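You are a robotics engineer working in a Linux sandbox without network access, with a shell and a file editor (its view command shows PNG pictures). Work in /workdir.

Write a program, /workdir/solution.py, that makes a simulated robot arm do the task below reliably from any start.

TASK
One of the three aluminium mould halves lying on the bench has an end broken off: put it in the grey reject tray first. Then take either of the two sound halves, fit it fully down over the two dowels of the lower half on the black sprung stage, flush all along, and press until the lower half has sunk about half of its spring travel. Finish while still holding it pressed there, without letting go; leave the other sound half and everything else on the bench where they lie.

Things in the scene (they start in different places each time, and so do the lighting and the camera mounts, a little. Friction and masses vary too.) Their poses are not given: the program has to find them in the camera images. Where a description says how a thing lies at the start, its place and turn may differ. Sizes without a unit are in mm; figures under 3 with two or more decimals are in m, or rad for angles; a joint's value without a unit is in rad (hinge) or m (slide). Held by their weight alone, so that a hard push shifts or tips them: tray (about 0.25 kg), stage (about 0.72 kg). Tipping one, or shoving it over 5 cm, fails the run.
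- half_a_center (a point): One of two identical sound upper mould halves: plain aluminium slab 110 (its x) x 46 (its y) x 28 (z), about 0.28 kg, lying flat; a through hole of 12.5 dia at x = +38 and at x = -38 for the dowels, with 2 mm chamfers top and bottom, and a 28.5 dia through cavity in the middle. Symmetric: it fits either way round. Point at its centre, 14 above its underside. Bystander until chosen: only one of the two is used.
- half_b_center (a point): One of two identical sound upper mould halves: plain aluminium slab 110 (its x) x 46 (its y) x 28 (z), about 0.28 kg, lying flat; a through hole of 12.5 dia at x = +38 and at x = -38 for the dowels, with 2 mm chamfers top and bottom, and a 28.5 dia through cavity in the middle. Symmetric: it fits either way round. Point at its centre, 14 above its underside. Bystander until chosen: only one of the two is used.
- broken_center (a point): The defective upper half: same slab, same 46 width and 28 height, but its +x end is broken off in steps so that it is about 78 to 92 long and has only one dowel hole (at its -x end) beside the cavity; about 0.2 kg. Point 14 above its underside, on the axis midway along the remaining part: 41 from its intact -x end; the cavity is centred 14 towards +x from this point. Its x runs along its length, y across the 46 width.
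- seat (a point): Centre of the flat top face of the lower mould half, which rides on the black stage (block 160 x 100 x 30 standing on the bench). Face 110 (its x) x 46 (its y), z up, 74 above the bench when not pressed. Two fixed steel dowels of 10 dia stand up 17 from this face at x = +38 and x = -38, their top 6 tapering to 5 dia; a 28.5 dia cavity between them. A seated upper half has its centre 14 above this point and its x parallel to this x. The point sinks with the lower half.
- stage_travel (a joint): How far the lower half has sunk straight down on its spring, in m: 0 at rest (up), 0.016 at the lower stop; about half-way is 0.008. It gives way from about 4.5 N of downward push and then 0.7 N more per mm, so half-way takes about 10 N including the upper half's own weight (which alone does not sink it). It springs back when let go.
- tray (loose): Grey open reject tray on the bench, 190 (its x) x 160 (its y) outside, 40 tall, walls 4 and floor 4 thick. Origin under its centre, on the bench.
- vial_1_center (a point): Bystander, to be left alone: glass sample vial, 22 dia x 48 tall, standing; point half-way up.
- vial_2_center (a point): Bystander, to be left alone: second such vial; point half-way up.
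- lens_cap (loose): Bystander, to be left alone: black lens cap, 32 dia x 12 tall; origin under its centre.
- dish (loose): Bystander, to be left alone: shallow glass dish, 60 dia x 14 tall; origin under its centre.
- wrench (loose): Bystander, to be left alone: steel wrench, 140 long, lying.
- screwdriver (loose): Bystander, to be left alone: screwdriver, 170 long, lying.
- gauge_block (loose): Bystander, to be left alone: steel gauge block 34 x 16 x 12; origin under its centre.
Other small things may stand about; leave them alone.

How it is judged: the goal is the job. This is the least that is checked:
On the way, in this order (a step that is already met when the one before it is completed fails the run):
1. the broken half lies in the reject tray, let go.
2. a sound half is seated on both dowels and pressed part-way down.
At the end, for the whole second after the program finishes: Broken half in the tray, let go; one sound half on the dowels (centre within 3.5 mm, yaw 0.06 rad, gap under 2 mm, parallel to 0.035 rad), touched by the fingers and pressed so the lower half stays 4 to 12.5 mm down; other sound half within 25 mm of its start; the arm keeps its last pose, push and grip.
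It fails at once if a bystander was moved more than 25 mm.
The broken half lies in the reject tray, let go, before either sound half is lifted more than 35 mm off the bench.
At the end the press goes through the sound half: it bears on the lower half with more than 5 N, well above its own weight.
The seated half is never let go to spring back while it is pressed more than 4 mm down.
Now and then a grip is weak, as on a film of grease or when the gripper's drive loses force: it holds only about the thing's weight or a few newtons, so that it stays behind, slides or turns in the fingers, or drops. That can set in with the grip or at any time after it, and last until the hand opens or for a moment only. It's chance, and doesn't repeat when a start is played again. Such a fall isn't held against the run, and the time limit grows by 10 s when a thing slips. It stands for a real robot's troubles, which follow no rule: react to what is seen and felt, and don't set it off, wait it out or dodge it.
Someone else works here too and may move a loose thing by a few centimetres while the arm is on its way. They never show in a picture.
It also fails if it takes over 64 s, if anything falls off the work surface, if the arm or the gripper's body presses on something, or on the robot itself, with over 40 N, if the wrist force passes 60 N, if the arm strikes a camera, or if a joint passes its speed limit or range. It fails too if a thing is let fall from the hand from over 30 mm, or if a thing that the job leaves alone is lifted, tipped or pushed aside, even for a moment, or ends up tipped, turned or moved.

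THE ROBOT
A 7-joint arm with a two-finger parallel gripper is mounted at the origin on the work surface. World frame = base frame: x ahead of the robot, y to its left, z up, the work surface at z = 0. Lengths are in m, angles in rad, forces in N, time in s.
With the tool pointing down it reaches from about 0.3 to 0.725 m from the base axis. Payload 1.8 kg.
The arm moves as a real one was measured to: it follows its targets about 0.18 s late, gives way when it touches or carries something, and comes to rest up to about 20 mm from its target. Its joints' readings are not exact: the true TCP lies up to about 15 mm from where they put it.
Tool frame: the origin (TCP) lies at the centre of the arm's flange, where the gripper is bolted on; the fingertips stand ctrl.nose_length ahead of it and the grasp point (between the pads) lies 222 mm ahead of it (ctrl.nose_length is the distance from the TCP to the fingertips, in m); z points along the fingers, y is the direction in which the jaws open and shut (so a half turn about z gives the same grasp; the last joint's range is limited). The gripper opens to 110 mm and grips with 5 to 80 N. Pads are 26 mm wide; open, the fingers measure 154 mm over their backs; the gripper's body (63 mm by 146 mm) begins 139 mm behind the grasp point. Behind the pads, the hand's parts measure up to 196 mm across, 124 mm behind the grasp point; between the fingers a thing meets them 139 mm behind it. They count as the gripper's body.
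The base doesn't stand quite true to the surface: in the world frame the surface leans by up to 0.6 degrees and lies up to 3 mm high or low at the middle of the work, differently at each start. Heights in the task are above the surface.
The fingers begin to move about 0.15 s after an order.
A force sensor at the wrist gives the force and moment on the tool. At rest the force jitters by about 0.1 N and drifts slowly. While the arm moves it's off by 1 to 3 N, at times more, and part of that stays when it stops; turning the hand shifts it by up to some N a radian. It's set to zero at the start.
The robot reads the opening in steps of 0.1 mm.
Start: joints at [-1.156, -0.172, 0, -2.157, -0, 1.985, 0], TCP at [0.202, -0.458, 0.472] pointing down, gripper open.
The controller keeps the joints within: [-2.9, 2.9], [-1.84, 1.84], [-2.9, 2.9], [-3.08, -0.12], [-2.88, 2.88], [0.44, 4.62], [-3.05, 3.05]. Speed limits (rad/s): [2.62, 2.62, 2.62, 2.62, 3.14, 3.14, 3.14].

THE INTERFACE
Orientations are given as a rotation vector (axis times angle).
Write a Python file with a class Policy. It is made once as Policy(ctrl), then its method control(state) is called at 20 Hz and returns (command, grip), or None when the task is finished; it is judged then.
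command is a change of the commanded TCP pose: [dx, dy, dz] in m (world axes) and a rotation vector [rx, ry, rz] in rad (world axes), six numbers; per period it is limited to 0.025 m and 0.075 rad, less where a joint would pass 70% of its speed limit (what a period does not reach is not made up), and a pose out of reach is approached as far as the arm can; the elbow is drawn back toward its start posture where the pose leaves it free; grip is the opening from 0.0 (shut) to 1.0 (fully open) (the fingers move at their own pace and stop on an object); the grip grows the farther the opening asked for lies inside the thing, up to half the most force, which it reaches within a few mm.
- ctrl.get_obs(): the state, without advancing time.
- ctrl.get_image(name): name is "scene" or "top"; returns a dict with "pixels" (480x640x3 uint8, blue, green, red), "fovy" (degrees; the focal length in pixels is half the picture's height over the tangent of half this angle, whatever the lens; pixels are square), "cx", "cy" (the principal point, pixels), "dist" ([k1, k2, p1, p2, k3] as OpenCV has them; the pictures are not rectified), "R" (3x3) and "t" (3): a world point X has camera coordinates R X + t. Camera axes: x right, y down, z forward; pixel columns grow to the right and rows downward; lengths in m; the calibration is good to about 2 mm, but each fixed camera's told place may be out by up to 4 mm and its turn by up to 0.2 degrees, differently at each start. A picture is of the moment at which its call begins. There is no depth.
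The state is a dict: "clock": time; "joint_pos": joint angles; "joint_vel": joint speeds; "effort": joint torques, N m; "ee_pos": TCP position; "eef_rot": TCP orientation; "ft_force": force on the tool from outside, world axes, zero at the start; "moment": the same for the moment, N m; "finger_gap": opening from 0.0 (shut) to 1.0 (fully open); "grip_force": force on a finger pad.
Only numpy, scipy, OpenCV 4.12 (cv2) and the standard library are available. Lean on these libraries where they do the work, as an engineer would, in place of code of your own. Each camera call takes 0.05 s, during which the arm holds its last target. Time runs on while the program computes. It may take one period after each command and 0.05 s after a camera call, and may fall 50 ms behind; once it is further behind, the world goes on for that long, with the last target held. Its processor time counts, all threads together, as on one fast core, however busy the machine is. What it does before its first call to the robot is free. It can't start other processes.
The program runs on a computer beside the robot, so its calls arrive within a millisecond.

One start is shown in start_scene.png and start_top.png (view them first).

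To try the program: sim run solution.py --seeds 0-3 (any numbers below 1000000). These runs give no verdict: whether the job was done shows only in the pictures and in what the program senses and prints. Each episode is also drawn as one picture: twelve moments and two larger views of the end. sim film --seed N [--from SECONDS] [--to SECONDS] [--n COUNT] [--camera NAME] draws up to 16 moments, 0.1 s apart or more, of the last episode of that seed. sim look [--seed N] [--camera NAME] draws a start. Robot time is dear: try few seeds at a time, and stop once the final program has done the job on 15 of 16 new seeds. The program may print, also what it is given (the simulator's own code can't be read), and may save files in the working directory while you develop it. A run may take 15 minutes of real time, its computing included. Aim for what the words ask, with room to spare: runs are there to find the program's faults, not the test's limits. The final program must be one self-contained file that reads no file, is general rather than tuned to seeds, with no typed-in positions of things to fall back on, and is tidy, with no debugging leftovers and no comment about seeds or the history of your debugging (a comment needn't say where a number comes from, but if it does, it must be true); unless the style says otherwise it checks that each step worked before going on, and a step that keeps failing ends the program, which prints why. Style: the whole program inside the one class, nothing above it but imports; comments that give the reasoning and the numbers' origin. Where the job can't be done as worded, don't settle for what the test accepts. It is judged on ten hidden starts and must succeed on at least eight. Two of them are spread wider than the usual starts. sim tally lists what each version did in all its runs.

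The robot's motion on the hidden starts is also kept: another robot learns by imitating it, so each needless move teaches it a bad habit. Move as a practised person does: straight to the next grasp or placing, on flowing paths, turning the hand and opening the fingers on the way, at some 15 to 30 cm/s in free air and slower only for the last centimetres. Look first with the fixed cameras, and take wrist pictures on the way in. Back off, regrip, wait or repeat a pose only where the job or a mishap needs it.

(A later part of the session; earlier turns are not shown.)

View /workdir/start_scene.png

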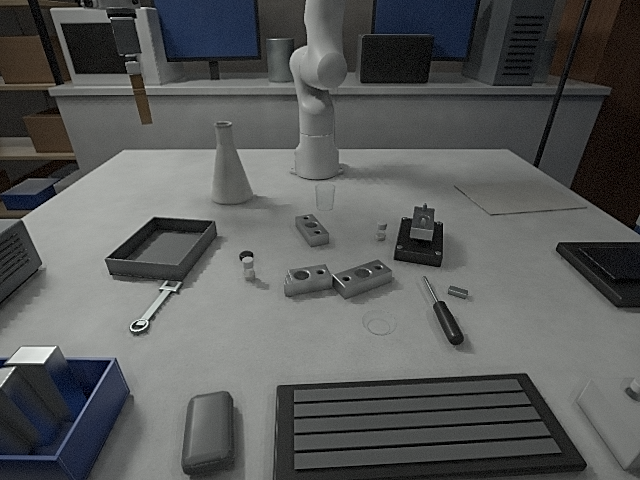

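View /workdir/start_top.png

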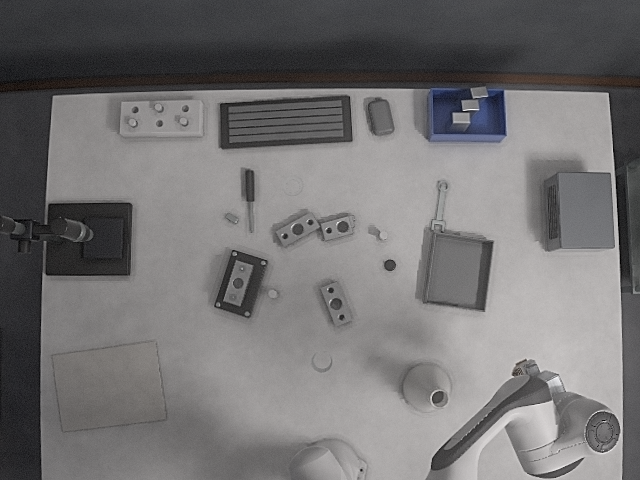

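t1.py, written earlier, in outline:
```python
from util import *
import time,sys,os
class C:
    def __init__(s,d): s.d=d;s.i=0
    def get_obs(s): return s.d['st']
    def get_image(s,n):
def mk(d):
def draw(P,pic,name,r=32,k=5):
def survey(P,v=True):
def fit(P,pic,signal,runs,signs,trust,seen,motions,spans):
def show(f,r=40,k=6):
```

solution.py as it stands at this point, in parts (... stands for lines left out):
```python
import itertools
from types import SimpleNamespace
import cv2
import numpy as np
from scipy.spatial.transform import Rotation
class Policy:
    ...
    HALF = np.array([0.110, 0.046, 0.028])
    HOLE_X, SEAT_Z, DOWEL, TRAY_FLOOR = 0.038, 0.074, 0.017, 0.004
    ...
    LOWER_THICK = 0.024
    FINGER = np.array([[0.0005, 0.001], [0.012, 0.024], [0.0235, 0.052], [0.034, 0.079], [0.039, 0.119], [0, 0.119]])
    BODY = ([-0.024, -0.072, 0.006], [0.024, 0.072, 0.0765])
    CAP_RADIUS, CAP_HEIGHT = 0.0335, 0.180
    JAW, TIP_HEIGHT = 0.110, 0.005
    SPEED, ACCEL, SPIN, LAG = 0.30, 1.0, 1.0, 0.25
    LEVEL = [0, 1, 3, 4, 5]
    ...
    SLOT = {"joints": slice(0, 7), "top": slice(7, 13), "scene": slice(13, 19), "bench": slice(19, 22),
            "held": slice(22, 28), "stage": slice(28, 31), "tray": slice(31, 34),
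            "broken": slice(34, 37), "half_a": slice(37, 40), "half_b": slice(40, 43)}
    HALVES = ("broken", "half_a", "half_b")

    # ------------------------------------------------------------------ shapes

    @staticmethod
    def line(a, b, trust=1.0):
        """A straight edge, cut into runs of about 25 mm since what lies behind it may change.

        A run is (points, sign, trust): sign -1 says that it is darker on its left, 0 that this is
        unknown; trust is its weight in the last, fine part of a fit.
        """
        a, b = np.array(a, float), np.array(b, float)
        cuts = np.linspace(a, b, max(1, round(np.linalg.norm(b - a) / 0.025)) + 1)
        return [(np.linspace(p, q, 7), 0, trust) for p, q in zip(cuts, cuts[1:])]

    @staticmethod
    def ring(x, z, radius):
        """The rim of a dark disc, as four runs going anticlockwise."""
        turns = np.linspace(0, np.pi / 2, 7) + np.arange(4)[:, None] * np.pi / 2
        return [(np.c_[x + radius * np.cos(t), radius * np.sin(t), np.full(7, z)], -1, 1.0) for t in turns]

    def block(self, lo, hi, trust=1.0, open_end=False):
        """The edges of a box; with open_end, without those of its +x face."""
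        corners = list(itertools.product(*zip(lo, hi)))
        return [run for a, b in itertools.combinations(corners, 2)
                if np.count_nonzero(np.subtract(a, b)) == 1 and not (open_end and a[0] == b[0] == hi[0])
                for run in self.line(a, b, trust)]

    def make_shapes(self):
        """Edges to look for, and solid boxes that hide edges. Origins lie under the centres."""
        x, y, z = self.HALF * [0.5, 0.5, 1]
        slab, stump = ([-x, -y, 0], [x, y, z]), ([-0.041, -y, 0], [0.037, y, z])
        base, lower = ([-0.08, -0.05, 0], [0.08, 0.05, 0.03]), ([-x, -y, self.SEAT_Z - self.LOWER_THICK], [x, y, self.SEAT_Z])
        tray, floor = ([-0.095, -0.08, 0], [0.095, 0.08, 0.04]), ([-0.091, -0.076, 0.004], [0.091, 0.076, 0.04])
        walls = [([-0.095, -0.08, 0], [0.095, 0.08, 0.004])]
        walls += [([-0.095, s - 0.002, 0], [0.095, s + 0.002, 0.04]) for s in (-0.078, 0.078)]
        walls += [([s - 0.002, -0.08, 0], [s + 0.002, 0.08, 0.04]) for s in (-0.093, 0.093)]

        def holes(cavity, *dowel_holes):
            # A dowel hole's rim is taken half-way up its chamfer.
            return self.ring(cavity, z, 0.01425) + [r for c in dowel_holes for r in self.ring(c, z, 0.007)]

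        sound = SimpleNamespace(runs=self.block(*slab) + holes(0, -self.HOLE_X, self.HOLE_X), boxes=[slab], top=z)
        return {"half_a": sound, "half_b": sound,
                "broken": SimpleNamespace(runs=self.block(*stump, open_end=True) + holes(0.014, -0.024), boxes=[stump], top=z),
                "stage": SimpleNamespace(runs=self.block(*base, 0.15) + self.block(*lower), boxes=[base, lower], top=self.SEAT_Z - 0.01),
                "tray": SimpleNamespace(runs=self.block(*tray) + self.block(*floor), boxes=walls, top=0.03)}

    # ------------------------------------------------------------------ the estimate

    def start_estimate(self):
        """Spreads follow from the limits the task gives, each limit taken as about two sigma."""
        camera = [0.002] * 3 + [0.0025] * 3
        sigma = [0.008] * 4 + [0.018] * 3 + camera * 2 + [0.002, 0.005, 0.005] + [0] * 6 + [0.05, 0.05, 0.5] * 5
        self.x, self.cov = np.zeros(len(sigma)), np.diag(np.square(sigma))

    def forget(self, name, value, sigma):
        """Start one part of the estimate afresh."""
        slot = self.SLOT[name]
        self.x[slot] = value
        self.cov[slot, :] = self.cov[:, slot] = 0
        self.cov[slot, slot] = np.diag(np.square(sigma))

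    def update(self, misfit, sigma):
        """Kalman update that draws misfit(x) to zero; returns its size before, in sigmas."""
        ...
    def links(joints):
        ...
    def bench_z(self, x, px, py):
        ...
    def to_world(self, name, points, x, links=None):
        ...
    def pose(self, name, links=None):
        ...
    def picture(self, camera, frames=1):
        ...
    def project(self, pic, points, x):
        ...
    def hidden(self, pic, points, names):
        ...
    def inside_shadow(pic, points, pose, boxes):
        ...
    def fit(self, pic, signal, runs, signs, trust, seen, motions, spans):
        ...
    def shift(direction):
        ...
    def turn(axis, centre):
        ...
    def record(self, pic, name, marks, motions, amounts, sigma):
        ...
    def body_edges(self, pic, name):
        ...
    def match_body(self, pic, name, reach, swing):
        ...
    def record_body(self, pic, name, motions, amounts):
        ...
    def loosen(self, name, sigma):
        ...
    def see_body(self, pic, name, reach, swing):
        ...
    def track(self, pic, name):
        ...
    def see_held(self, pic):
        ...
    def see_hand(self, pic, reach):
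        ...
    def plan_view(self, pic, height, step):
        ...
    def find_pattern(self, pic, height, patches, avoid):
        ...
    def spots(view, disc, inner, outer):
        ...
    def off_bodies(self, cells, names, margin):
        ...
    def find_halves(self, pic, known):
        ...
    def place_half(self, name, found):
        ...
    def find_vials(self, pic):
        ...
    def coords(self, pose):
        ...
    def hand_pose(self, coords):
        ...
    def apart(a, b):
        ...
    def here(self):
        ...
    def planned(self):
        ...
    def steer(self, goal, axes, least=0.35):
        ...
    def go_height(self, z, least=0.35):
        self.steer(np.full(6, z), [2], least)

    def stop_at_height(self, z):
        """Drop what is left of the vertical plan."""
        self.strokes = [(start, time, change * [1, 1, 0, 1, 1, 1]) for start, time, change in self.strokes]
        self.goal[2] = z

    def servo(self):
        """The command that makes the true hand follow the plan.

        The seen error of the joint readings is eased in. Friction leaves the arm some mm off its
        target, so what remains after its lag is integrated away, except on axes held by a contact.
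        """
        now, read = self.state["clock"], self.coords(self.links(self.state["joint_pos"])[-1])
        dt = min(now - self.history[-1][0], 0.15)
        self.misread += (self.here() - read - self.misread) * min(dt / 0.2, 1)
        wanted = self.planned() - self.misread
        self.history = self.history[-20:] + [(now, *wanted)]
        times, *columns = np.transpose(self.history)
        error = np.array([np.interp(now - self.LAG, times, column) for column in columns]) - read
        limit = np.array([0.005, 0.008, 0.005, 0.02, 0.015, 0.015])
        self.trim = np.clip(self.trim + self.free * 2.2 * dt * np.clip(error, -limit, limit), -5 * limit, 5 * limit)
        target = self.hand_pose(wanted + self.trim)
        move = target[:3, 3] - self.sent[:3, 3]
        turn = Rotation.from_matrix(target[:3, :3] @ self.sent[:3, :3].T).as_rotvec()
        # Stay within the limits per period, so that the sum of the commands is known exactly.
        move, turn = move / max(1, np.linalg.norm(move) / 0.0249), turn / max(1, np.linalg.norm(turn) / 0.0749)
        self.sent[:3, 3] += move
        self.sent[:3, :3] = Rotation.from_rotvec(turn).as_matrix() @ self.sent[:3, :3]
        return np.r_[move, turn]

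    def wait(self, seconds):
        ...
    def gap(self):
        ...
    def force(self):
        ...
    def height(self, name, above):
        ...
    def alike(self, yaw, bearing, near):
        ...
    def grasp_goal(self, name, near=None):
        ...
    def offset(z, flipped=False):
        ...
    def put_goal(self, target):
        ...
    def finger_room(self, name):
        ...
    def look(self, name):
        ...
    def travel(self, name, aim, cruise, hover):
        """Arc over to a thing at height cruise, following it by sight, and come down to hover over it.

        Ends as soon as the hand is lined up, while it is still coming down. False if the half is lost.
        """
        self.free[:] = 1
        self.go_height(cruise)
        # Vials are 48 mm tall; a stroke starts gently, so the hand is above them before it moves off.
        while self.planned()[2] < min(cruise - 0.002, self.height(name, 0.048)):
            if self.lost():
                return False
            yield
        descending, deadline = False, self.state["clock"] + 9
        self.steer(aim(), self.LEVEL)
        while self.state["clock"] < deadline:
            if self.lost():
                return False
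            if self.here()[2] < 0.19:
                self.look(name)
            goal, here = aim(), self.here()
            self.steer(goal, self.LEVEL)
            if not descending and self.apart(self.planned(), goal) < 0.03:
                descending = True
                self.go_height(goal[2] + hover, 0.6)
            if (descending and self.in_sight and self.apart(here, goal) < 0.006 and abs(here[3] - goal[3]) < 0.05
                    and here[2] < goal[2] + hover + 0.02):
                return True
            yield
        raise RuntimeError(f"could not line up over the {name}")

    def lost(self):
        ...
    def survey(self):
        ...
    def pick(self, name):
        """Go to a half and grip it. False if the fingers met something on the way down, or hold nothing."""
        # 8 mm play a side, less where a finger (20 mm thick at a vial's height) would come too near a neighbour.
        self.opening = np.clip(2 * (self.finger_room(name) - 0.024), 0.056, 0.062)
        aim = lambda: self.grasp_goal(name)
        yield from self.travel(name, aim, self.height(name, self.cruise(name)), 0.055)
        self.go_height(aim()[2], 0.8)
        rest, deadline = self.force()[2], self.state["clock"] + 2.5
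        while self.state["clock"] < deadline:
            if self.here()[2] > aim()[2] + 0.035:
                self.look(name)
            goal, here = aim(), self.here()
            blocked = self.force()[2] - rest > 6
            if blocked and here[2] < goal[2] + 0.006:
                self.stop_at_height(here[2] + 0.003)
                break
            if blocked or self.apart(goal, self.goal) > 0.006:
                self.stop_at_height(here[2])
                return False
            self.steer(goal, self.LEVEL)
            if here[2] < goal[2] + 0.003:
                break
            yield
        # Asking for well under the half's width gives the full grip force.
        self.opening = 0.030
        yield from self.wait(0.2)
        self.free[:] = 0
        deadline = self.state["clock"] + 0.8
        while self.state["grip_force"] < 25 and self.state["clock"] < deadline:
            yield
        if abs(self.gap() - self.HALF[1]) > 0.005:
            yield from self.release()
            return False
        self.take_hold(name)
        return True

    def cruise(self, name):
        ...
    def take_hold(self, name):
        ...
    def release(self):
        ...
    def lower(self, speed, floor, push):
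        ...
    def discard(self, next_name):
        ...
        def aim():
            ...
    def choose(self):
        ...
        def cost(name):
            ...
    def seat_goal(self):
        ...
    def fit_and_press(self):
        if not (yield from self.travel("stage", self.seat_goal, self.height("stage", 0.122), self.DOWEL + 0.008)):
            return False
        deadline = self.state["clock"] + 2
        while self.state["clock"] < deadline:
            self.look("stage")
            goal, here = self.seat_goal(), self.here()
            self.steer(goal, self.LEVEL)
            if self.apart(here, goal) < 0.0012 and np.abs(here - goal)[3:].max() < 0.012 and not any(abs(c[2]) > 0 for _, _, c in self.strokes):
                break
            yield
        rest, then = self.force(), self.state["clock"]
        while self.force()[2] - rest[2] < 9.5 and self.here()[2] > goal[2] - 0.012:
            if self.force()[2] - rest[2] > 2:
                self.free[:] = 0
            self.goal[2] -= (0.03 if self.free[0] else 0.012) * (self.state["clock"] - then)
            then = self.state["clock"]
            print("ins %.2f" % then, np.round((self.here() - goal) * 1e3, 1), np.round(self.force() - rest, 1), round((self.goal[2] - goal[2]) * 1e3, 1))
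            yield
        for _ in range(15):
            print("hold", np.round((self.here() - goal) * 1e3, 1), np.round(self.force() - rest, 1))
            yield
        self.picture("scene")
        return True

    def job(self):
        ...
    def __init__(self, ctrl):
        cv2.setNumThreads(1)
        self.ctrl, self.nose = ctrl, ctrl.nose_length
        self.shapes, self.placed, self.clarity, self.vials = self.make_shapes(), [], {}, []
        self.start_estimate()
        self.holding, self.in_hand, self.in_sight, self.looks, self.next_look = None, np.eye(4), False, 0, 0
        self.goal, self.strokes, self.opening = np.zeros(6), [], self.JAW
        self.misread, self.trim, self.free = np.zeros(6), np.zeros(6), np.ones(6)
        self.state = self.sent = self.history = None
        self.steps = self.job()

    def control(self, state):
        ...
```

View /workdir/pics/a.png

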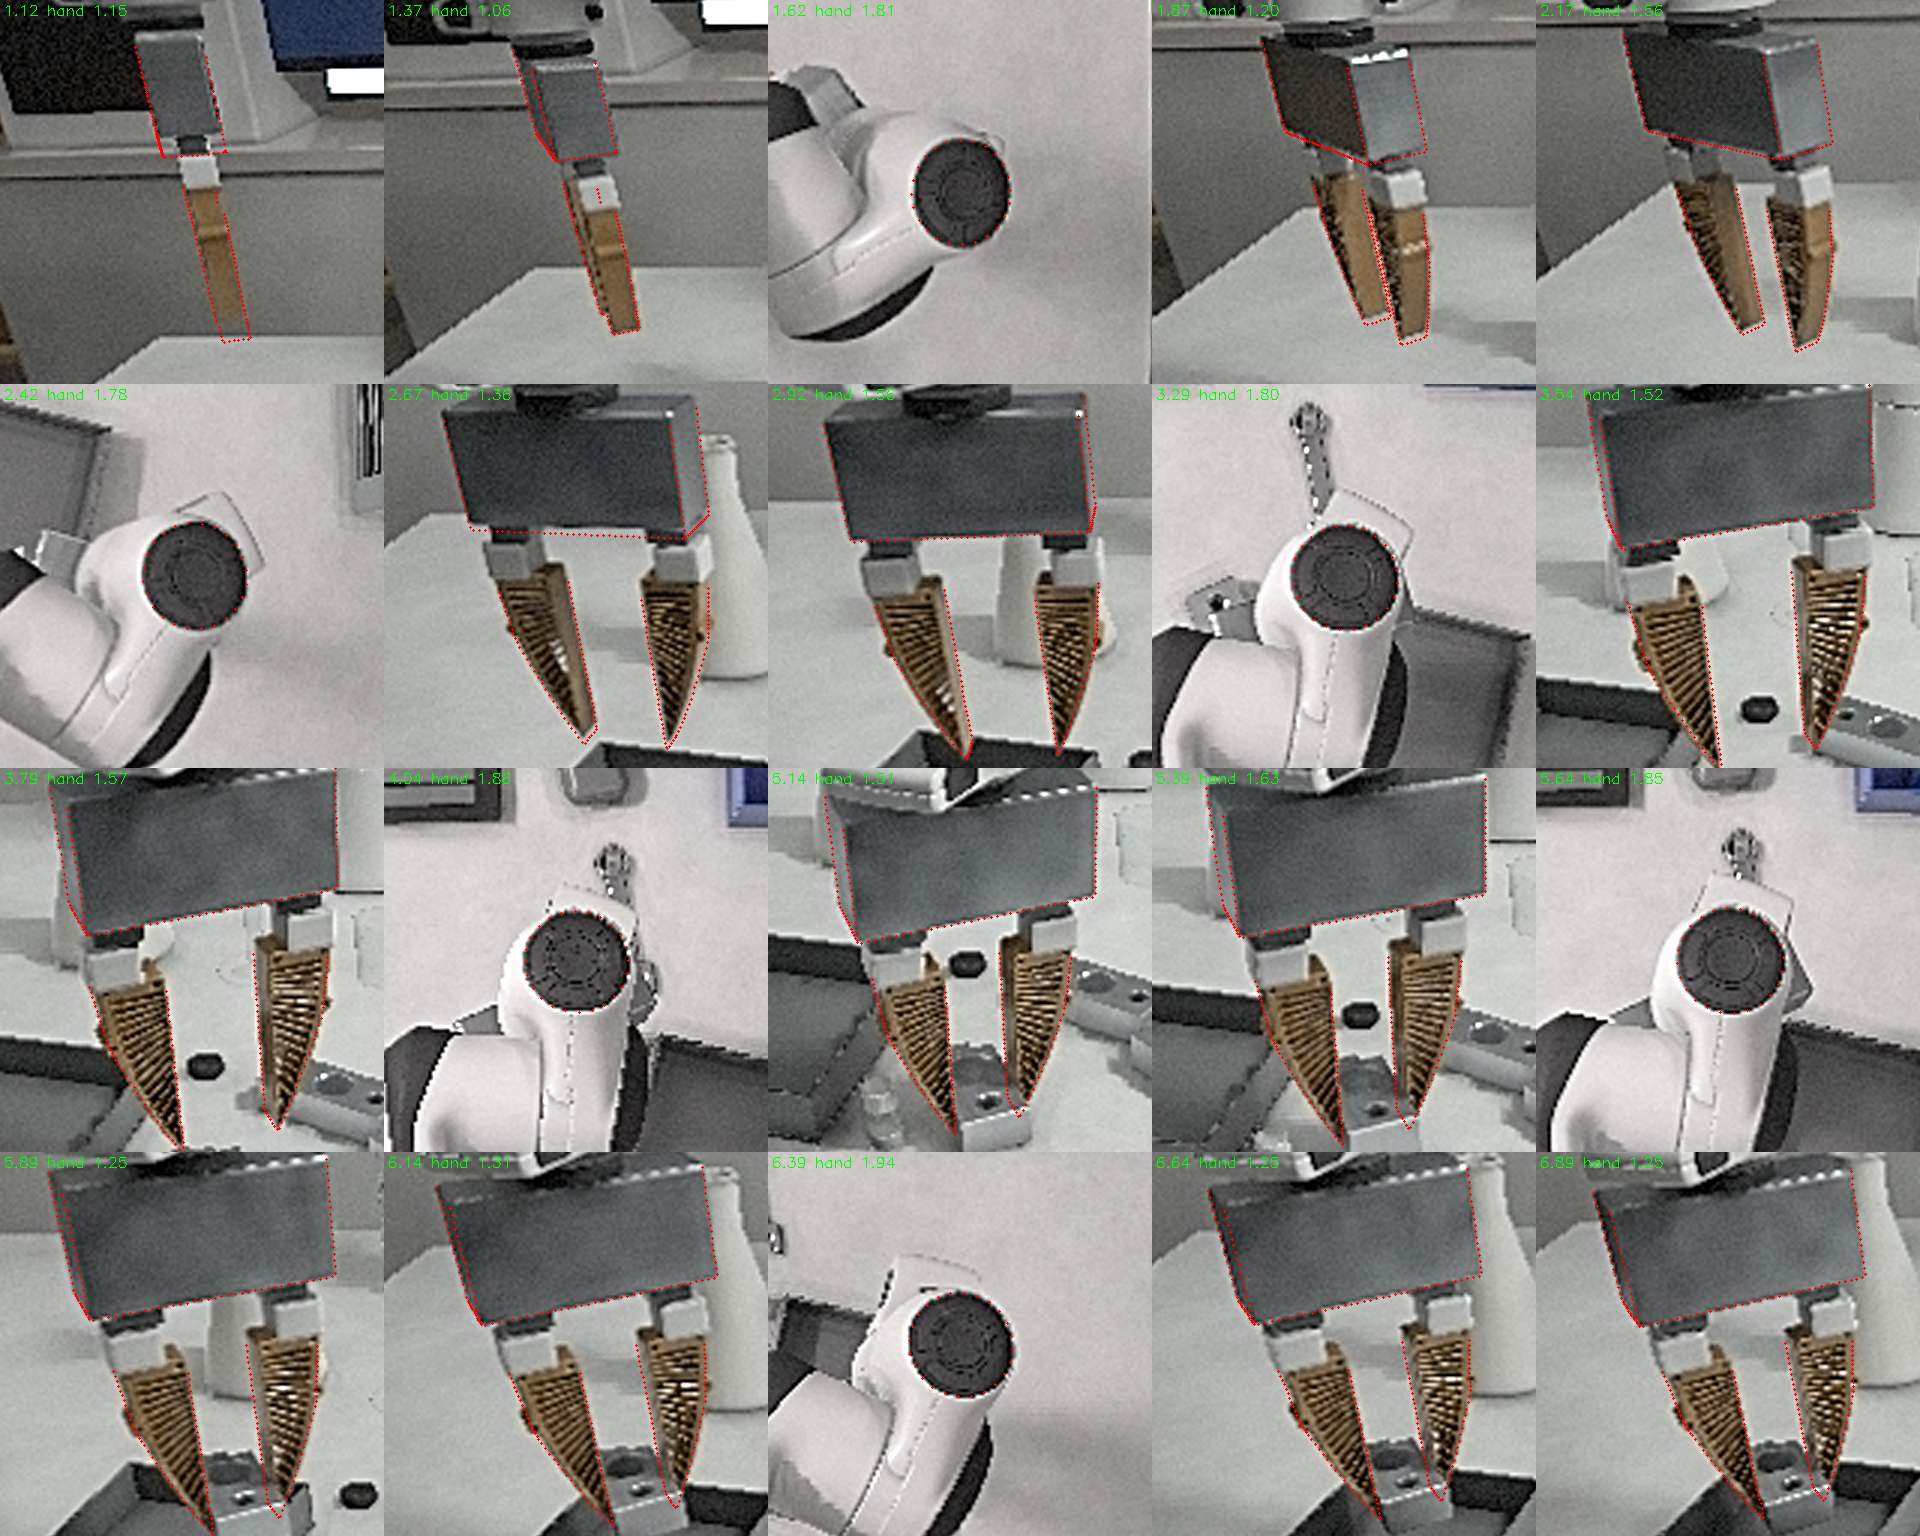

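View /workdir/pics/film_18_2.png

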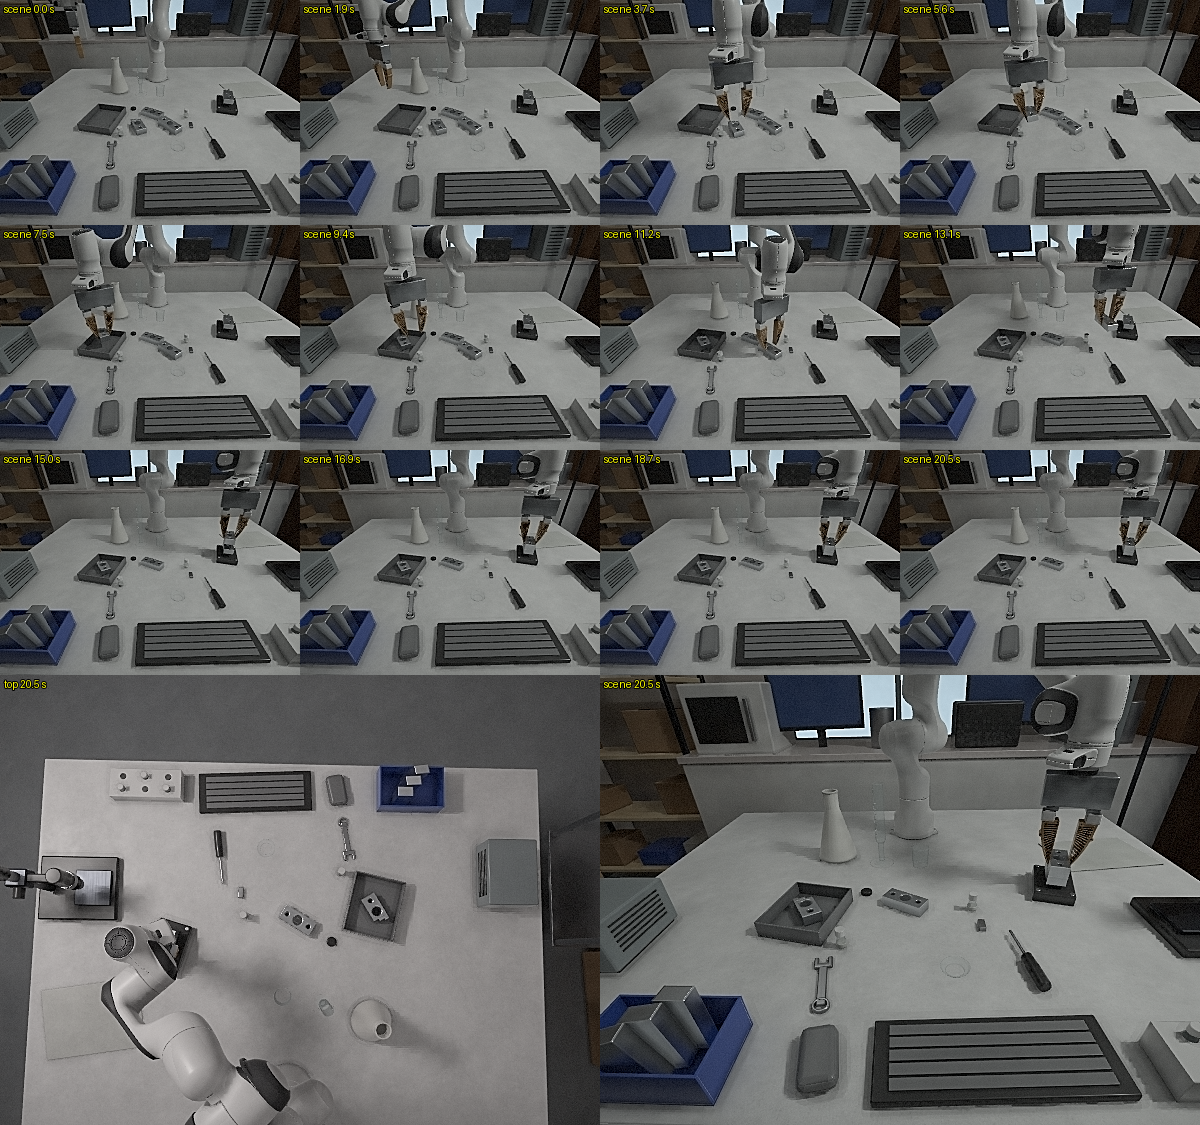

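```bash
cd /workdir; python3 -c "import matplotlib; print(matplotlib.__version__)"; cat > t8.py <<'E'
from t1 import *
from scipy.spatial.transform import Rotation as Ro
log,ims=pickle.load(open('data/exp1.pkl','rb'))
t=np.array([l[0]['clock'] for l in log]);Q=np.array([l[0]['joint_pos'] for l in log]);V=np.array([l[0]['joint_vel'] for l in log])
QT=[]
for (st,p,r) in log:
    q=st['joint_pos'].copy()
    for it in range(6):
        L=Policy.links(q);J=np.r_[np.cross(L[:,:3,2],L[-1,:3,3]-L[:,:3,3]).T,L[:,:3,2].T]
        e=np.r_[p-L[-1,:3,3],(Ro.from_rotvec(r)*Ro.from_matrix(L[-1,:3,:3]).inv()).as_rotvec()]
        k=[0,1,3,4,5,6];q[k]+=np.linalg.solve(J[:,k],e)
    QT.append(q)
QT=np.array(QT)
W=1800;im=np.full((7*200,W,3),255,np.uint8)
for j in range(7):
    e=np.interp(t-.23,t,QT[:,j])-Q[:,j] if j!=2 else Q[:,2]*.2
    for y,c in((e*3000,(0,0,255)),(np.clip(V[:,j]*400,-95,95),(255,0,0)),(0*e,(0,0,0)),(0*e+30,(200,200,200)),(0*e-30,(200,200,200))):
        cv2.polylines(im,[np.c_[t/t[-1]*W,j*200+100-y].astype(np.int32)],False,c,1)
cv2.imwrite('pics/a.png',im)
E
python3 t8.py
```

View /workdir/pics/a.png

```text
Traceback (most recent call last):
  File "<string>", line 1, in <module>
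    import matplotlib; print(matplotlib.__version__)
    ^^^^^^^^^^^^^^^^^
ModuleNotFoundError: No module named 'matplotlib'
```

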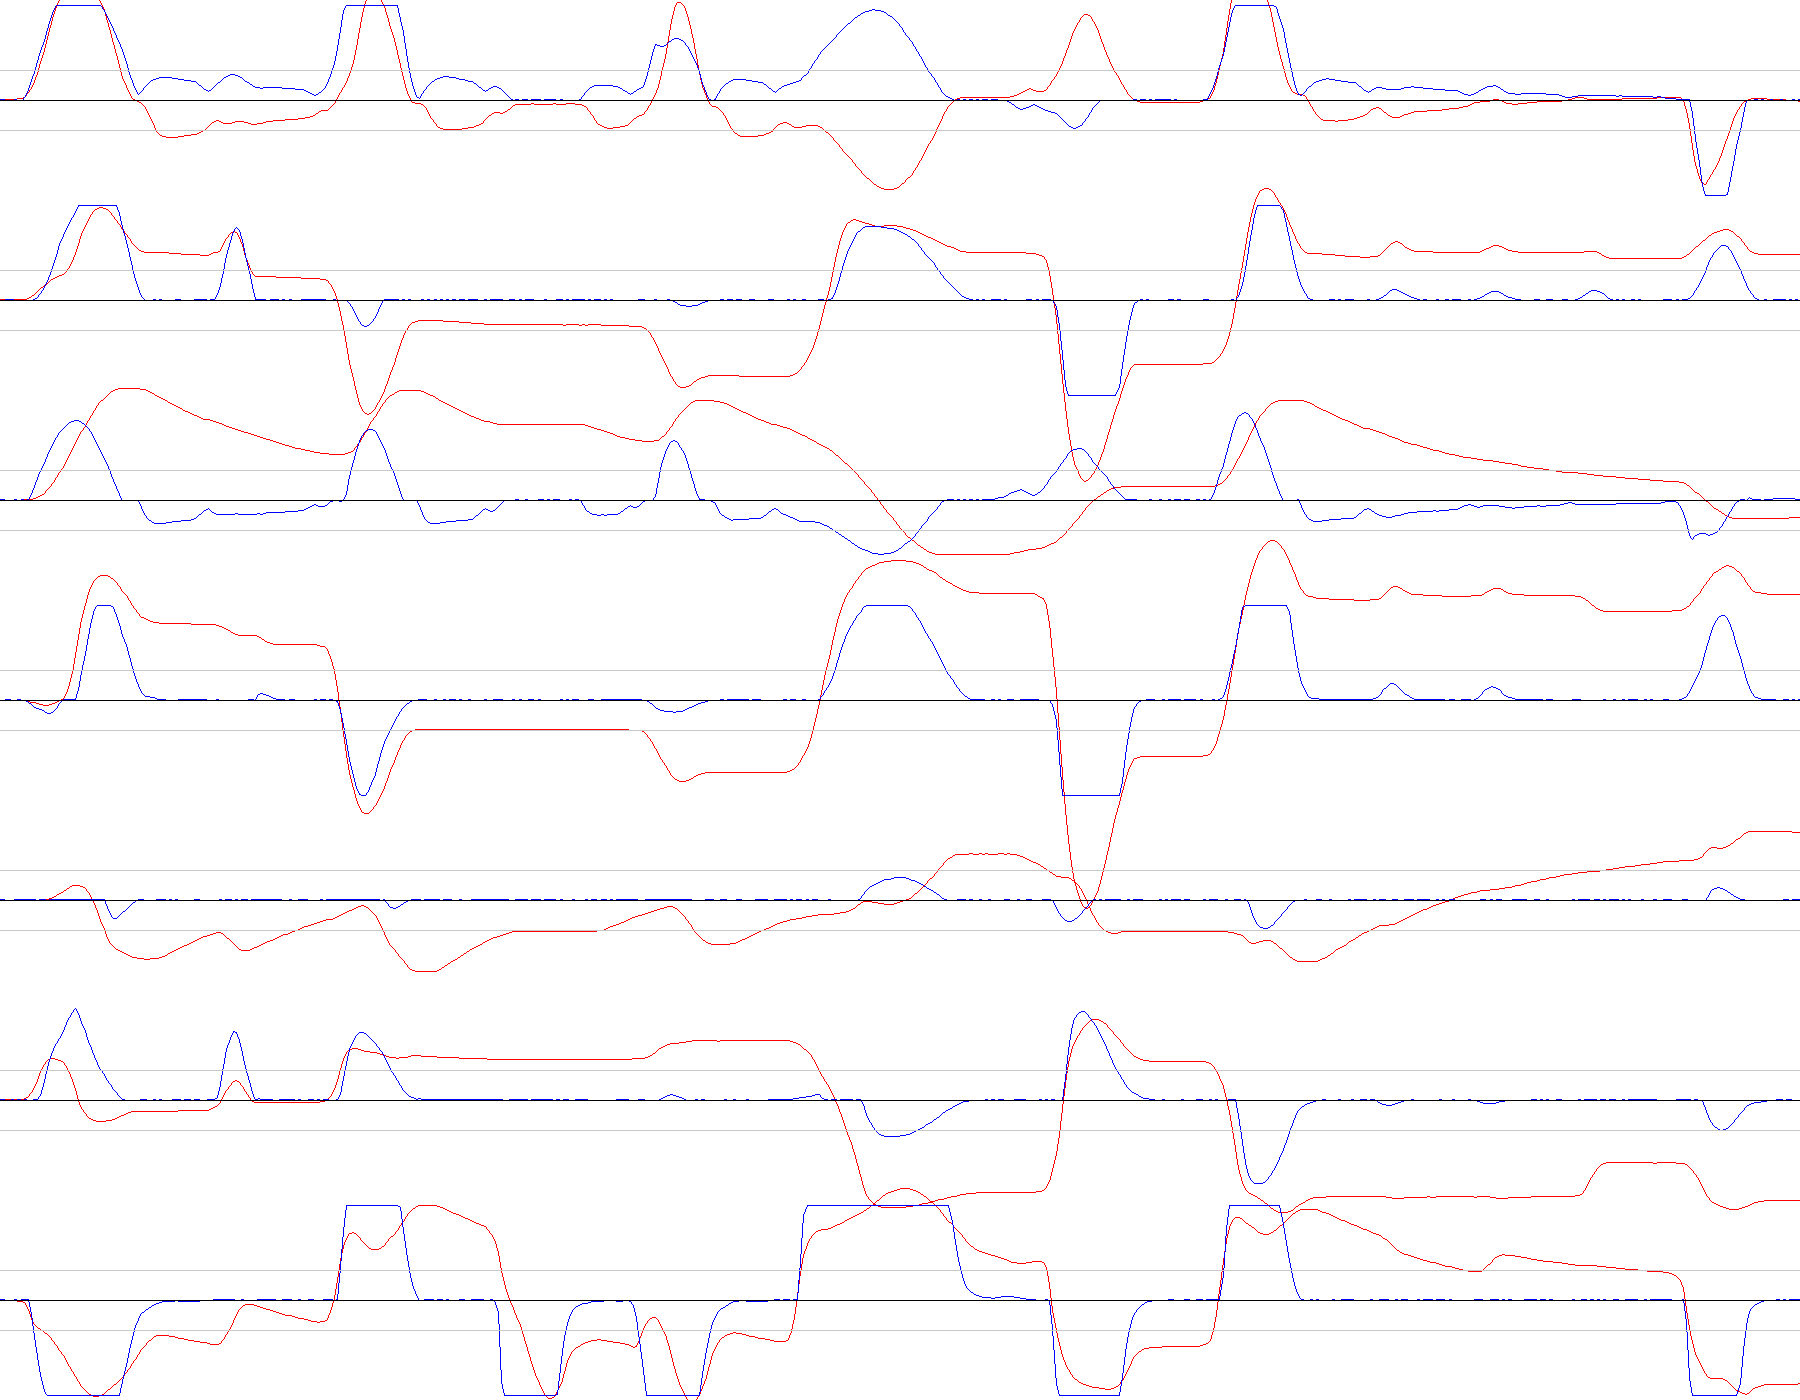

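```bash
cd /workdir; cat > t9.py <<'E'
from t1 import *
from scipy.spatial.transform import Rotation as Ro
from scipy.optimize import least_squares
np.set_printoptions(precision=3)
log,ims=pickle.load(open('data/exp1.pkl','rb'))
t=np.array([l[0]['clock'] for l in log]);Q=np.array([l[0]['joint_pos'] for l in log]);V=np.array([l[0]['joint_vel'] for l in log])
A=np.gradient(V,t,axis=0)
def jac(q):
    L=Policy.links(q);return L,np.r_[np.cross(L[:,:3,2],L[-1,:3,3]-L[:,:3,3]).T,L[:,:3,2].T]
JJ=np.array([jac(q)[1] for q in Q])
def ik(k):
    q=Q[0].copy();out=[]
    for st,p,r in log:
        for it in range(3):
            L,J=jac(q);e=np.r_[p-L[-1,:3,3],(Ro.from_rotvec(r)*Ro.from_matrix(L[-1,:3,:3]).inv()).as_rotvec()]
            Ji=np.linalg.pinv(J);q=q+Ji@e+(it==0)*k*(np.eye(7)-Ji@J)@(Q[0]-q)*W
        out.append(q)
    return np.array(out)
Kq=np.array([40,30,50,25,35,25,10.]);Kd=np.array([4,6,5,5,3,2,1.])
W=1
res=[]
for k in(0,.01,.02,.04,.08):
  QT=ik(k);print(k,(QT[:,2]-Q[:,2]).std(),QT[::40,2])
print(Q[::40,2])
E
python3 t9.py
```

```text
0 0.17473995610221313 [0.    0.248 0.249 0.425 0.49  0.587 0.642 0.338 0.352 0.468 0.64  0.636 0.635 0.599]
0.01 0.19175052083712252 [0.    0.254 0.267 0.451 0.523 0.624 0.682 0.367 0.375 0.55  0.724 0.701 0.685 0.64 ]
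0.02 0.19012456160227262 [0.    0.258 0.277 0.462 0.531 0.63  0.688 0.368 0.373 0.587 0.738 0.695 0.675 0.63 ]
0.04 0.1886644100950231 [0.    0.266 0.287 0.467 0.533 0.631 0.689 0.367 0.37  0.634 0.729 0.68  0.668 0.624]
0.08 0.18836876864246194 [0.    0.275 0.293 0.468 0.533 0.63  0.69  0.363 0.37  0.671 0.703 0.675 0.666 0.619]
[ 0.     0.185  0.102  0.181  0.126  0.104  0.115 -0.078 -0.072  0.022  0.16   0.079  0.044 -0.014]
```

```bash
cd /workdir; python3 - <<'E'
s=open('t9.py').read()
s=s[:s.index("W=1\n")].replace("@(Q[0]-q)*W","@((Q[0]-q)*[0,0,1,0,0,0,0])")
s+='''
best=[]
for k in(.02,.04,.05,.06,.08,.1):
  QT=ik(k);best.append(((QT[:,2]-Q[:,2]).std(),k));print(best[-1],QT[::40,2])
print(Q[::40,2])
QT=ik(min(best)[1])
tt=np.arange(0,t[-1],.005);Z=QT[np.searchsorted(t,tt+1e-6)-1]
from scipy.ndimage import uniform_filter1d
Z=uniform_filter1d(Z,10,axis=0)
for kx,kr in((0,0),(400,15),(750,15),(750,0),(1500,30)):
 for d in(0,.05,.1):
  E=np.array([np.interp(t-d,tt,Z[:,j]) for j in range(7)]).T-Q
  X=np.einsum('nij,nj->ni',JJ,E);XV=np.einsum('nij,nj->ni',JJ,V)
  tau=E*Kq+np.einsum('nij,ni->nj',JJ,X*([kx]*3+[kr]*3)-XV*([37]*3+[2]*3)*(kx>0))
  o=[]
  for j in range(7):
    m=(abs(V[:,j])>.015)&(abs(V[:,j])<.4)
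    M=np.c_[np.sign(V[m,j]),np.ones(m.sum()),V[m,j],A[m,j]];c=np.linalg.lstsq(M,tau[m,j],rcond=None)[0]
    o.append([*c,(M@c-tau[m,j]).std()])
  o=np.array(o);print(kx,kr,d,'fc',o[:,0],'rel',o[:,4]/abs(o[:,0]))
  if kx==750 and kr==15:print(o.T[1:4])
'''
open('t9.py','w').write(s)
E
python3 t9.py
```

```text
(np.float64(0.025276265199566005), 0.02) [ 0.     0.202  0.137  0.252  0.224  0.232  0.193 -0.047 -0.023  0.036  0.179  0.118  0.081  0.013]
(np.float64(0.023077143319648066), 0.04) [ 0.     0.165  0.075  0.177  0.129  0.134  0.085 -0.11  -0.04   0.018  0.131  0.057  0.027 -0.026]
(np.float64(0.02979243212160277), 0.05) [ 0.     0.15   0.056  0.156  0.105  0.112  0.061 -0.115 -0.032  0.019  0.116  0.041  0.016 -0.031]
(np.float64(0.03593208681966119), 0.06) [ 0.     0.136  0.042  0.14   0.089  0.098  0.046 -0.115 -0.024  0.019  0.103  0.03   0.01  -0.033]
(np.float64(0.04537981253890691), 0.08) [ 0.     0.112  0.024  0.119  0.067  0.081  0.027 -0.108 -0.009  0.018  0.081  0.015  0.004 -0.033]
(np.float64(0.05192318862223758), 0.1) [ 0.     0.093  0.014  0.104  0.055  0.072  0.016 -0.098  0.001  0.014  0.063  0.008  0.002 -0.032]
[ 0.     0.185  0.102  0.181  0.126  0.104  0.115 -0.078 -0.072  0.022  0.16   0.079  0.044 -0.014]
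0 0 0 fc [0.698 0.717 0.591 0.646 0.669 0.534 0.233] rel [0.292 0.23  0.438 0.288 0.16  0.373 0.268]
0 0 0.05 fc [0.683 0.681 0.586 0.613 0.68  0.524 0.21 ] rel [0.296 0.202 0.419 0.269 0.175 0.368 0.25 ]
0 0 0.1 fc [0.669 0.651 0.582 0.585 0.685 0.516 0.194] rel [0.309 0.207 0.41  0.275 0.191 0.366 0.248]
400 15 0 fc [-0.104  0.967  0.472  1.366  0.994  0.651  0.521] rel [12.107  0.752  2.062  0.342  0.49   0.238  0.459]
400 15 0.05 fc [0.338 1.054 0.466 1.226 0.971 0.63  0.503] rel [1.813 0.42  1.22  0.217 0.24  0.12  0.199]
400 15 0.1 fc [0.796 1.157 0.437 1.099 0.948 0.606 0.506] rel [0.35  0.24  0.839 0.133 0.174 0.065 0.059]
750 15 0 fc [-1.063  0.665  0.78   2.208  0.858  0.618  0.521] rel [2.257 2.942 4.104 0.519 0.719 1.027 0.459]
[[ 0.635 -1.043  2.397  1.02   0.423  0.361 -0.13 ]
 [50.788 14.678 65.016 14.746 14.112 -3.385  3.035]
 [ 8.513  2.72   7.114  2.201  0.315 -0.503  0.368]]
750 15 0.05 fc [-0.377  0.859  0.696  1.975  0.861  0.586  0.503] rel [3.89  1.632 3.235 0.391 0.386 0.822 0.199]
[[ 0.346 -1.266  1.551  1.143  0.285  0.289 -0.041]
 [34.684 12.135 43.959 11.393  7.212 -2.43   1.933]
 [ 5.843  2.206  4.714  1.337 -0.002 -0.367  0.177]]
750 15 0.1 fc [0.338 1.078 0.57  1.764 0.871 0.548 0.506] rel [1.911 0.804 2.295 0.243 0.172 0.601 0.059]
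[[ 0.112 -1.506  0.667  1.288  0.142  0.216  0.038]
 [17.591  9.344 22.489  7.729 -0.094 -1.328  0.785]
 [ 3.725  1.728  3.143  0.578 -0.259 -0.243  0.025]]
750 0 0 fc [-0.338  0.504  1.136  2.319  0.31   0.448  0.34 ] rel [4.545 4.061 3.713 0.497 1.755 1.532 0.767]
750 0 0.05 fc [0.17  0.697 0.963 2.088 0.375 0.415 0.316] rel [6.411 2.138 3.205 0.373 1.597 1.288 0.822]
750 0 0.1 fc [0.705 0.915 0.752 1.879 0.451 0.377 0.301] rel [1.4   1.037 2.608 0.23  1.48  1.017 0.865]
1500 30 0 fc [-3.842  0.18   1.085  3.902  1.117  0.717  0.702] rel [ 1.627 25.463  6.727  0.682  1.802  2.271  0.963]
1500 30 0.05 fc [-2.455  0.604  0.921  3.468  1.11   0.663  0.69 ] rel [1.786 5.774 5.844 0.557 1.292 1.991 0.613]
1500 30 0.1 fc [-1.013  1.071  0.673  3.075  1.126  0.595  0.711] rel [2.538 2.228 5.096 0.405 0.745 1.695 0.296]
```

```bash
cd /workdir; cat > arm.py <<'E'
"""offline stand-in for the arm, fitted to the logged motion; only for tuning the servo"""
import numpy as np
from scipy.spatial.transform import Rotation as Ro
from t1 import Policy as P0
def jac(q):
    L=P0.links(q);return L,np.r_[np.cross(L[:,:3,2],L[-1,:3,3]-L[:,:3,3]).T,L[:,:3,2].T]
Kq=np.array([40,30,50,25,35,25,10.]);Kd=np.array([4,6,5,5,3,2,1.])
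PAR=np.array([.8,1.15,.6,1.1,.95,.6,.5, 400,15,37,2,.1,.03,1,.15])
class Arm:
    def __init__(s,q,par=PAR):
        s.q=q.copy();s.v=np.zeros(7);s.qt=q.copy();s.t=0;s.h=[(-1,q.copy()),(0,q.copy())];s.p=par;s.T=jac(q)[0][-1];s.F=np.zeros(6)
    def cmd(s,c):
        s.T=s.T.copy();s.T[:3,3]+=c[:3];s.T[:3,:3]=Ro.from_rotvec(c[3:]).as_matrix()@s.T[:3,:3];q=s.qt
        for it in range(2):
            L,J=jac(q);e=np.r_[s.T[:3,3]-L[-1,:3,3],Ro.from_matrix(s.T[:3,:3]@L[-1,:3,:3].T).as_rotvec()]
            Ji=np.linalg.pinv(J);q=q+Ji@e-(it==0)*s.p[12]*(np.eye(7)-Ji@J)[:,2]*q[2]
        s.h+=[(s.t+1e-6,s.qt),(s.t+.05,q)];s.h=s.h[-20:];s.qt=q
    def step(s):
        p=s.p;L,J=jac(s.q);K=np.diag(Kq)+J.T@(J*np.repeat(p[7:9],3)[:,None]);D=np.diag(Kd)+J.T@(J*np.repeat(p[9:11],3)[:,None])
        M=np.eye(7)*p[14]
        for i,m,pt in((2,4,L[2,:3,3]*.7+L[1,:3,3]*.3),(3,3,L[3,:3,3]),(4,2.5,(L[3,:3,3]+L[4,:3,3])/2),(5,2,L[5,:3,3]),(6,2.2,L[6,:3,3])):
            Jv=np.cross(L[:,:3,2],pt-L[:,:3,3]).T*(np.arange(7)<=i);M+=p[13]*m*Jv.T@Jv
        dt=.01;A=M+dt*D;ts=[h[0] for h in s.h];H=np.array([h[1] for h in s.h])
        for k in range(5):
            qt=np.array([np.interp(s.t-p[11]+dt,ts,H[:,j]) for j in range(7)])
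            b=M@s.v+dt*(K@(qt-s.q)+J.T@s.F);v=s.v.copy()
            for it in range(12):
                for j in range(7):
                    r=b[j]-A[j]@v+A[j,j]*v[j];v[j]=np.sign(r)*max(abs(r)-dt*p[j],0)/A[j,j]
            s.v=v;s.q=s.q+dt*v;s.t+=dt
if __name__=='__main__':
    import pickle
    from multiprocessing import Pool
    np.set_printoptions(precision=3,suppress=True,linewidth=200)
    log,ims=pickle.load(open('data/exp1.pkl','rb'))
    def run(par):
        a=Arm(log[0][0]['joint_pos'],par);R=[];T=a.T
        for st,p,r in log:
            while a.t<st['clock']-.01:a.step()
            L=jac(a.q)[0][-1];Rm=Ro.from_rotvec(st['eef_rot'])
            R.append(np.r_[(L[:3,3]-st['ee_pos'])*1e3,(Ro.from_matrix(L[:3,:3])*Rm.inv()).as_rotvec()*200])
            a.cmd(np.r_[p-a.T[:3,3],(Ro.from_rotvec(r)*Ro.from_matrix(a.T[:3,:3]).inv()).as_rotvec()])
        return np.array(R).ravel()
    par=PAR.copy()
    with Pool(4) as pool:
      for it in range(5):
        R=pool.map(run,[par]+[par*(1+.05*e) for e in np.eye(len(par))]);print(R[0].reshape(-1,6).std(0),par,flush=True)
        G=np.array([(r-R[0])/.05 for r in R[1:]]).T;par=par*(1-np.clip(np.linalg.solve(G.T@G+300*np.eye(len(par)),G.T@R[0]),-.3,.3))
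    np.save('par.npy',par)
E
OMP_NUM_THREADS=1 python3 arm.py
```

```text
[1.367 1.579 0.879 0.491 0.456 2.469] [  0.8    1.15   0.6    1.1    0.95   0.6    0.5  400.    15.    37.     2.     0.1    0.03   1.     0.15]
[0.58  0.494 0.999 0.582 0.37  0.681] [  0.839   1.072   0.635   1.367   0.765   0.526   0.471 481.848  12.967  43.411   1.654   0.081   0.036   1.186   0.105]
[0.696 0.562 0.987 0.722 0.434 0.562] [  0.869   1.147   0.631   1.673   0.778   0.485   0.474 626.402  13.429  56.315   1.556   0.087   0.038   1.405   0.073]
[0.764 0.585 1.278 0.641 0.424 0.447] [  0.818   0.803   0.617   1.763   0.75    0.472   0.446 563.503  11.931  48.667   1.358   0.089   0.034   1.157   0.051]
[0.605 0.73  1.569 0.573 0.438 0.397] [  0.801   0.562   0.592   1.702   0.728   0.467   0.416 536.65   10.247  45.331   1.146   0.09    0.033   1.152   0.038]
```

```bash
cd /workdir; python3 - <<'E'
s=open('p_ctl.py').read()
a=s.index("    def servo(self)");b=s.index("    def wait(")
s=s[:a]+'''    @staticmethod
    def twist(a, b):
        """Shift and turn, in world axes, from pose a to pose b."""
        return np.r_[b[:3, 3] - a[:3, 3], Rotation.from_matrix(b[:3, :3] @ a[:3, :3].T).as_rotvec()]

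    @staticmethod
    def moved(pose, twist):
        pose = pose.copy()
        pose[:3, :3], pose[:3, 3] = Rotation.from_rotvec(twist[3:]).as_matrix() @ pose[:3, :3], pose[:3, 3] + twist[:3]
        return pose

    def servo(self):
        """The command that makes the true hand follow the plan.

        The seen error of the joint readings is eased in. Joint friction would leave the fingertips
        some 5 mm short, so the target leans ahead by most of the stretch that each joint needs to
        break free, and the rest is integrated away. In contact both stand still, so as not to fight it.
        """
        now, links = self.state["clock"], self.links(self.state["joint_pos"])
        read, dt = self.coords(links[-1]), min(now - self.history[-1][0], 0.15)
        self.misread += (self.here() - read - self.misread) * min(dt / 0.2, 1)
        wanted = self.planned() - self.misread
        self.history = self.history[-20:] + [(now, *wanted)]
        times, *columns = np.transpose(self.history)
        due, recent = (np.array([np.interp(now - ago, times, column) for column in columns]) for ago in (self.LAG, 0.1))
        if not self.touching:
            axes = links[:, :3, 2]
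            jacobian = np.vstack([np.cross(axes, links[-1, :3, 3] - links[:, :3, 3]).T, axes.T])
            rate = (self.twist(self.hand_pose(recent), self.hand_pose(wanted)) / 0.1
                    + self.G[0] * self.twist(links[-1], self.hand_pose(due)))
            inverse = np.linalg.pinv(jacobian)
            # The controller draws the elbow (joint 3) back to zero at about 0.7 per second.
            speeds = inverse @ rate - self.G[5] * self.state["joint_pos"][2] * (np.eye(7) - inverse @ jacobian)[2]
            stiffness = np.diag(self.JOINT_STIFFNESS) + jacobian.T @ np.diag(self.TOOL_STIFFNESS) @ jacobian
            lean = jacobian @ np.linalg.solve(stiffness, self.G[1] * self.FRICTION * np.tanh(speeds / self.G[2]))
            self.lean += (lean - self.lean) * min(dt / self.G[3], 1)
            limit = np.array([0.004, 0.007, 0.004, 0.015, 0.015, 0.015])
            self.trim = np.clip(self.trim + self.G[4] * dt * np.clip(due - read, -limit, limit), -4 * limit, 4 * limit)
        command = self.twist(self.sent, self.moved(self.hand_pose(wanted + self.trim), self.lean))
        # Stay within the limits per period, so that the sum of the commands is known exactly.
        command /= max(1, np.linalg.norm(command[:3]) / 0.0249, np.linalg.norm(command[3:]) / 0.0749)
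        self.sent = self.moved(self.sent, command)
        return command

'''+s[b:]
s=s.replace("self.free[:] = 1","self.touching = False").replace("self.free[:] = 0","self.touching = True").replace("0.03 if self.free[0] else 0.012","0.012 if self.touching else 0.03")
s=s.replace("self.misread, self.trim, self.free = np.zeros(6), np.zeros(6), np.ones(6)","self.misread, self.trim, self.lean, self.touching = np.zeros(6), np.zeros(6), np.zeros(6), False")
open('p_ctl.py','w').write(s)
s=open('p_vis.py').read()
s=s.replace("    LEVEL = [","""    G = [3, .8, .03, .1, 1.5, .7]
    JOINT_STIFFNESS, TOOL_STIFFNESS = [40, 30, 50, 25, 35, 25, 10], [600] * 3 + [13] * 3
    FRICTION = np.array([0.85, 1.15, 0.6, 1.6, 0.8, 0.5, 0.45])
    LEVEL = [""")
open('p_vis.py','w').write(s)
E
cat p_head.py p_vis.py p_ctl.py > solution.py
cat > t10.py <<'E'
from arm import *
import solution,sys
from types import SimpleNamespace as NS
from multiprocessing import Pool
np.set_printoptions(precision=2,suppress=True,linewidth=200)
par0=np.array([0.87,1.15,0.63,1.6,0.78,0.49,0.47,600,13.4,55,1.6,0.087,0.037,1.35,0.08])
def run(G,seed,v=False):
    rng=np.random.default_rng(seed);par=par0.copy();par[:7]*=rng.uniform(.75,1.3)*rng.uniform(.85,1.15,7)
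    a=Arm(np.array([-1.156,-.172,0,-2.157,0,1.985,0]),par);P=solution.Policy(NS(nose_length=.2413));P.G=G;P.LAG=G[6];E=[];X=[]
    def job():
        for k in range(4):
            g=np.array([rng.uniform(.43,.7),rng.uniform(-.6,.6),0.01,0,0,0]);g[3]=g[1]+rng.uniform(-1,1)
            P.go_height(.09)
            while P.planned()[2]<.05: yield
            P.steer(g,P.LEVEL)
            while P.apart(P.planned(),g)>.03: yield
            P.go_height(.06,.6)
            yield from P.wait(.6)
            P.go_height(.01,.8)
            while P.here()[2]>.013:
                h=P.here()
                if h[2]<.04:E.append([P.apart(h,g)*1e3,abs(h-g)[3]*200,np.hypot(*(h-g)[4:])*200])
                yield
            for i in range(8):
                h=P.here();E.append([np.hypot(P.apart(h,g),h[2]-g[2])*1e3,abs(h-g)[3]*200,np.hypot(*(h-g)[4:])*200]);yield
    P.steps=job();n=0
    while a.t<40:
        n+=1
        if n%4==0 and P.sent is not None and P.here()[2]>.04:a.step();X.append(jac(a.q)[0][-1]@[0,0,.24,1])
        r=P.control(dict(clock=a.t,joint_pos=a.q.copy()))
        if r is None:break
        a.cmd(r[0]);a.step();X.append(jac(a.q)[0][-1]@[0,0,.24,1])
        if v:print('%.2f'%a.t,(P.goal-P.here())*1e3)
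    return np.r_[np.sqrt(np.mean(np.square(E),0)),np.max(E,0)[0],np.linalg.norm(np.diff(X,3,axis=0),axis=1).mean()/.05**3,a.t]
def ev(G):return np.mean([run(G,s) for s in range(4)],0)
if __name__=='__main__':
  cost=lambda r:r[0]+.25*r[1]+.25*r[2]+.2*r[3]+.4*r[4]+.1*r[5]
  G=np.array([3,.8,.03,.1,1.5,.7,.25])
  with Pool(4) as pool:
    print(*pool.map(ev,[np.array([3,0,.03,.1,2.2,.7,.25]),np.array([3,0,.03,.1,3.5,.7,.25]),G]),sep='\n')
    for it in range(2):
      for i in range(7):
        c=[G*(1+np.eye(7)[i]*d*(.25 if i==6 else .5 if i==1 else 1)) for d in(-.5,-.25,.3,.7)]+[G];R=pool.map(ev,c);k=np.argmin([cost(r) for r in R]);G=c[k];print(np.round(G,3).tolist(),R[k],flush=True)
E
OMP_NUM_THREADS=1 timeout 3000 python3 t10.py
```

```text
[ 4.54  1.74  1.21  6.67  4.4  15.11]
[ 4.27  1.56  1.01  6.98  4.42 15.1 ]
[ 2.6   0.86  0.93  4.17  4.64 15.14]
[3.9, 0.8, 0.03, 0.1, 1.5, 0.7, 0.25] [ 2.52  0.83  0.92  4.2   4.68 15.14]
[3.9, 1.08, 0.03, 0.1, 1.5, 0.7, 0.25] [ 2.27  0.57  0.86  4.05  4.93 15.1 ]
[3.9, 1.08, 0.015, 0.1, 1.5, 0.7, 0.25] [ 2.18  0.51  0.84  3.85  5.01 15.1 ]
[3.9, 1.08, 0.015, 0.05, 1.5, 0.7, 0.25] [ 1.85  0.41  0.88  3.45  4.98 15.15]
[3.9, 1.08, 0.015, 0.05, 1.5, 0.7, 0.25] [ 1.85  0.41  0.88  3.45  4.98 15.15]
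[3.9, 1.08, 0.015, 0.05, 1.5, 0.7, 0.25] [ 1.85  0.41  0.88  3.45  4.98 15.15]
[3.9, 1.08, 0.015, 0.05, 1.5, 0.7, 0.25] [ 1.85  0.41  0.88  3.45  4.98 15.15]
[5.07, 1.08, 0.015, 0.05, 1.5, 0.7, 0.25] [ 1.8   0.39  0.86  3.38  5.09 15.15]
[5.07, 1.08, 0.015, 0.05, 1.5, 0.7, 0.25] [ 1.8   0.39  0.86  3.38  5.09 15.15]
[5.07, 1.08, 0.015, 0.05, 1.5, 0.7, 0.25] [ 1.8   0.39  0.86  3.38  5.09 15.15]
[5.07, 1.08, 0.015, 0.025, 1.5, 0.7, 0.25] [ 1.8   0.39  0.86  3.38  5.09 15.15]
[5.07, 1.08, 0.015, 0.025, 1.5, 0.7, 0.25] [ 1.8   0.39  0.86  3.38  5.09 15.15]
[5.07, 1.08, 0.015, 0.025, 1.5, 0.525, 0.25] [ 1.81  0.42  0.82  3.37  5.06 15.15]
[5.07, 1.08, 0.015, 0.025, 1.5, 0.525, 0.25] [ 1.81  0.42  0.82  3.37  5.06 15.15]
```

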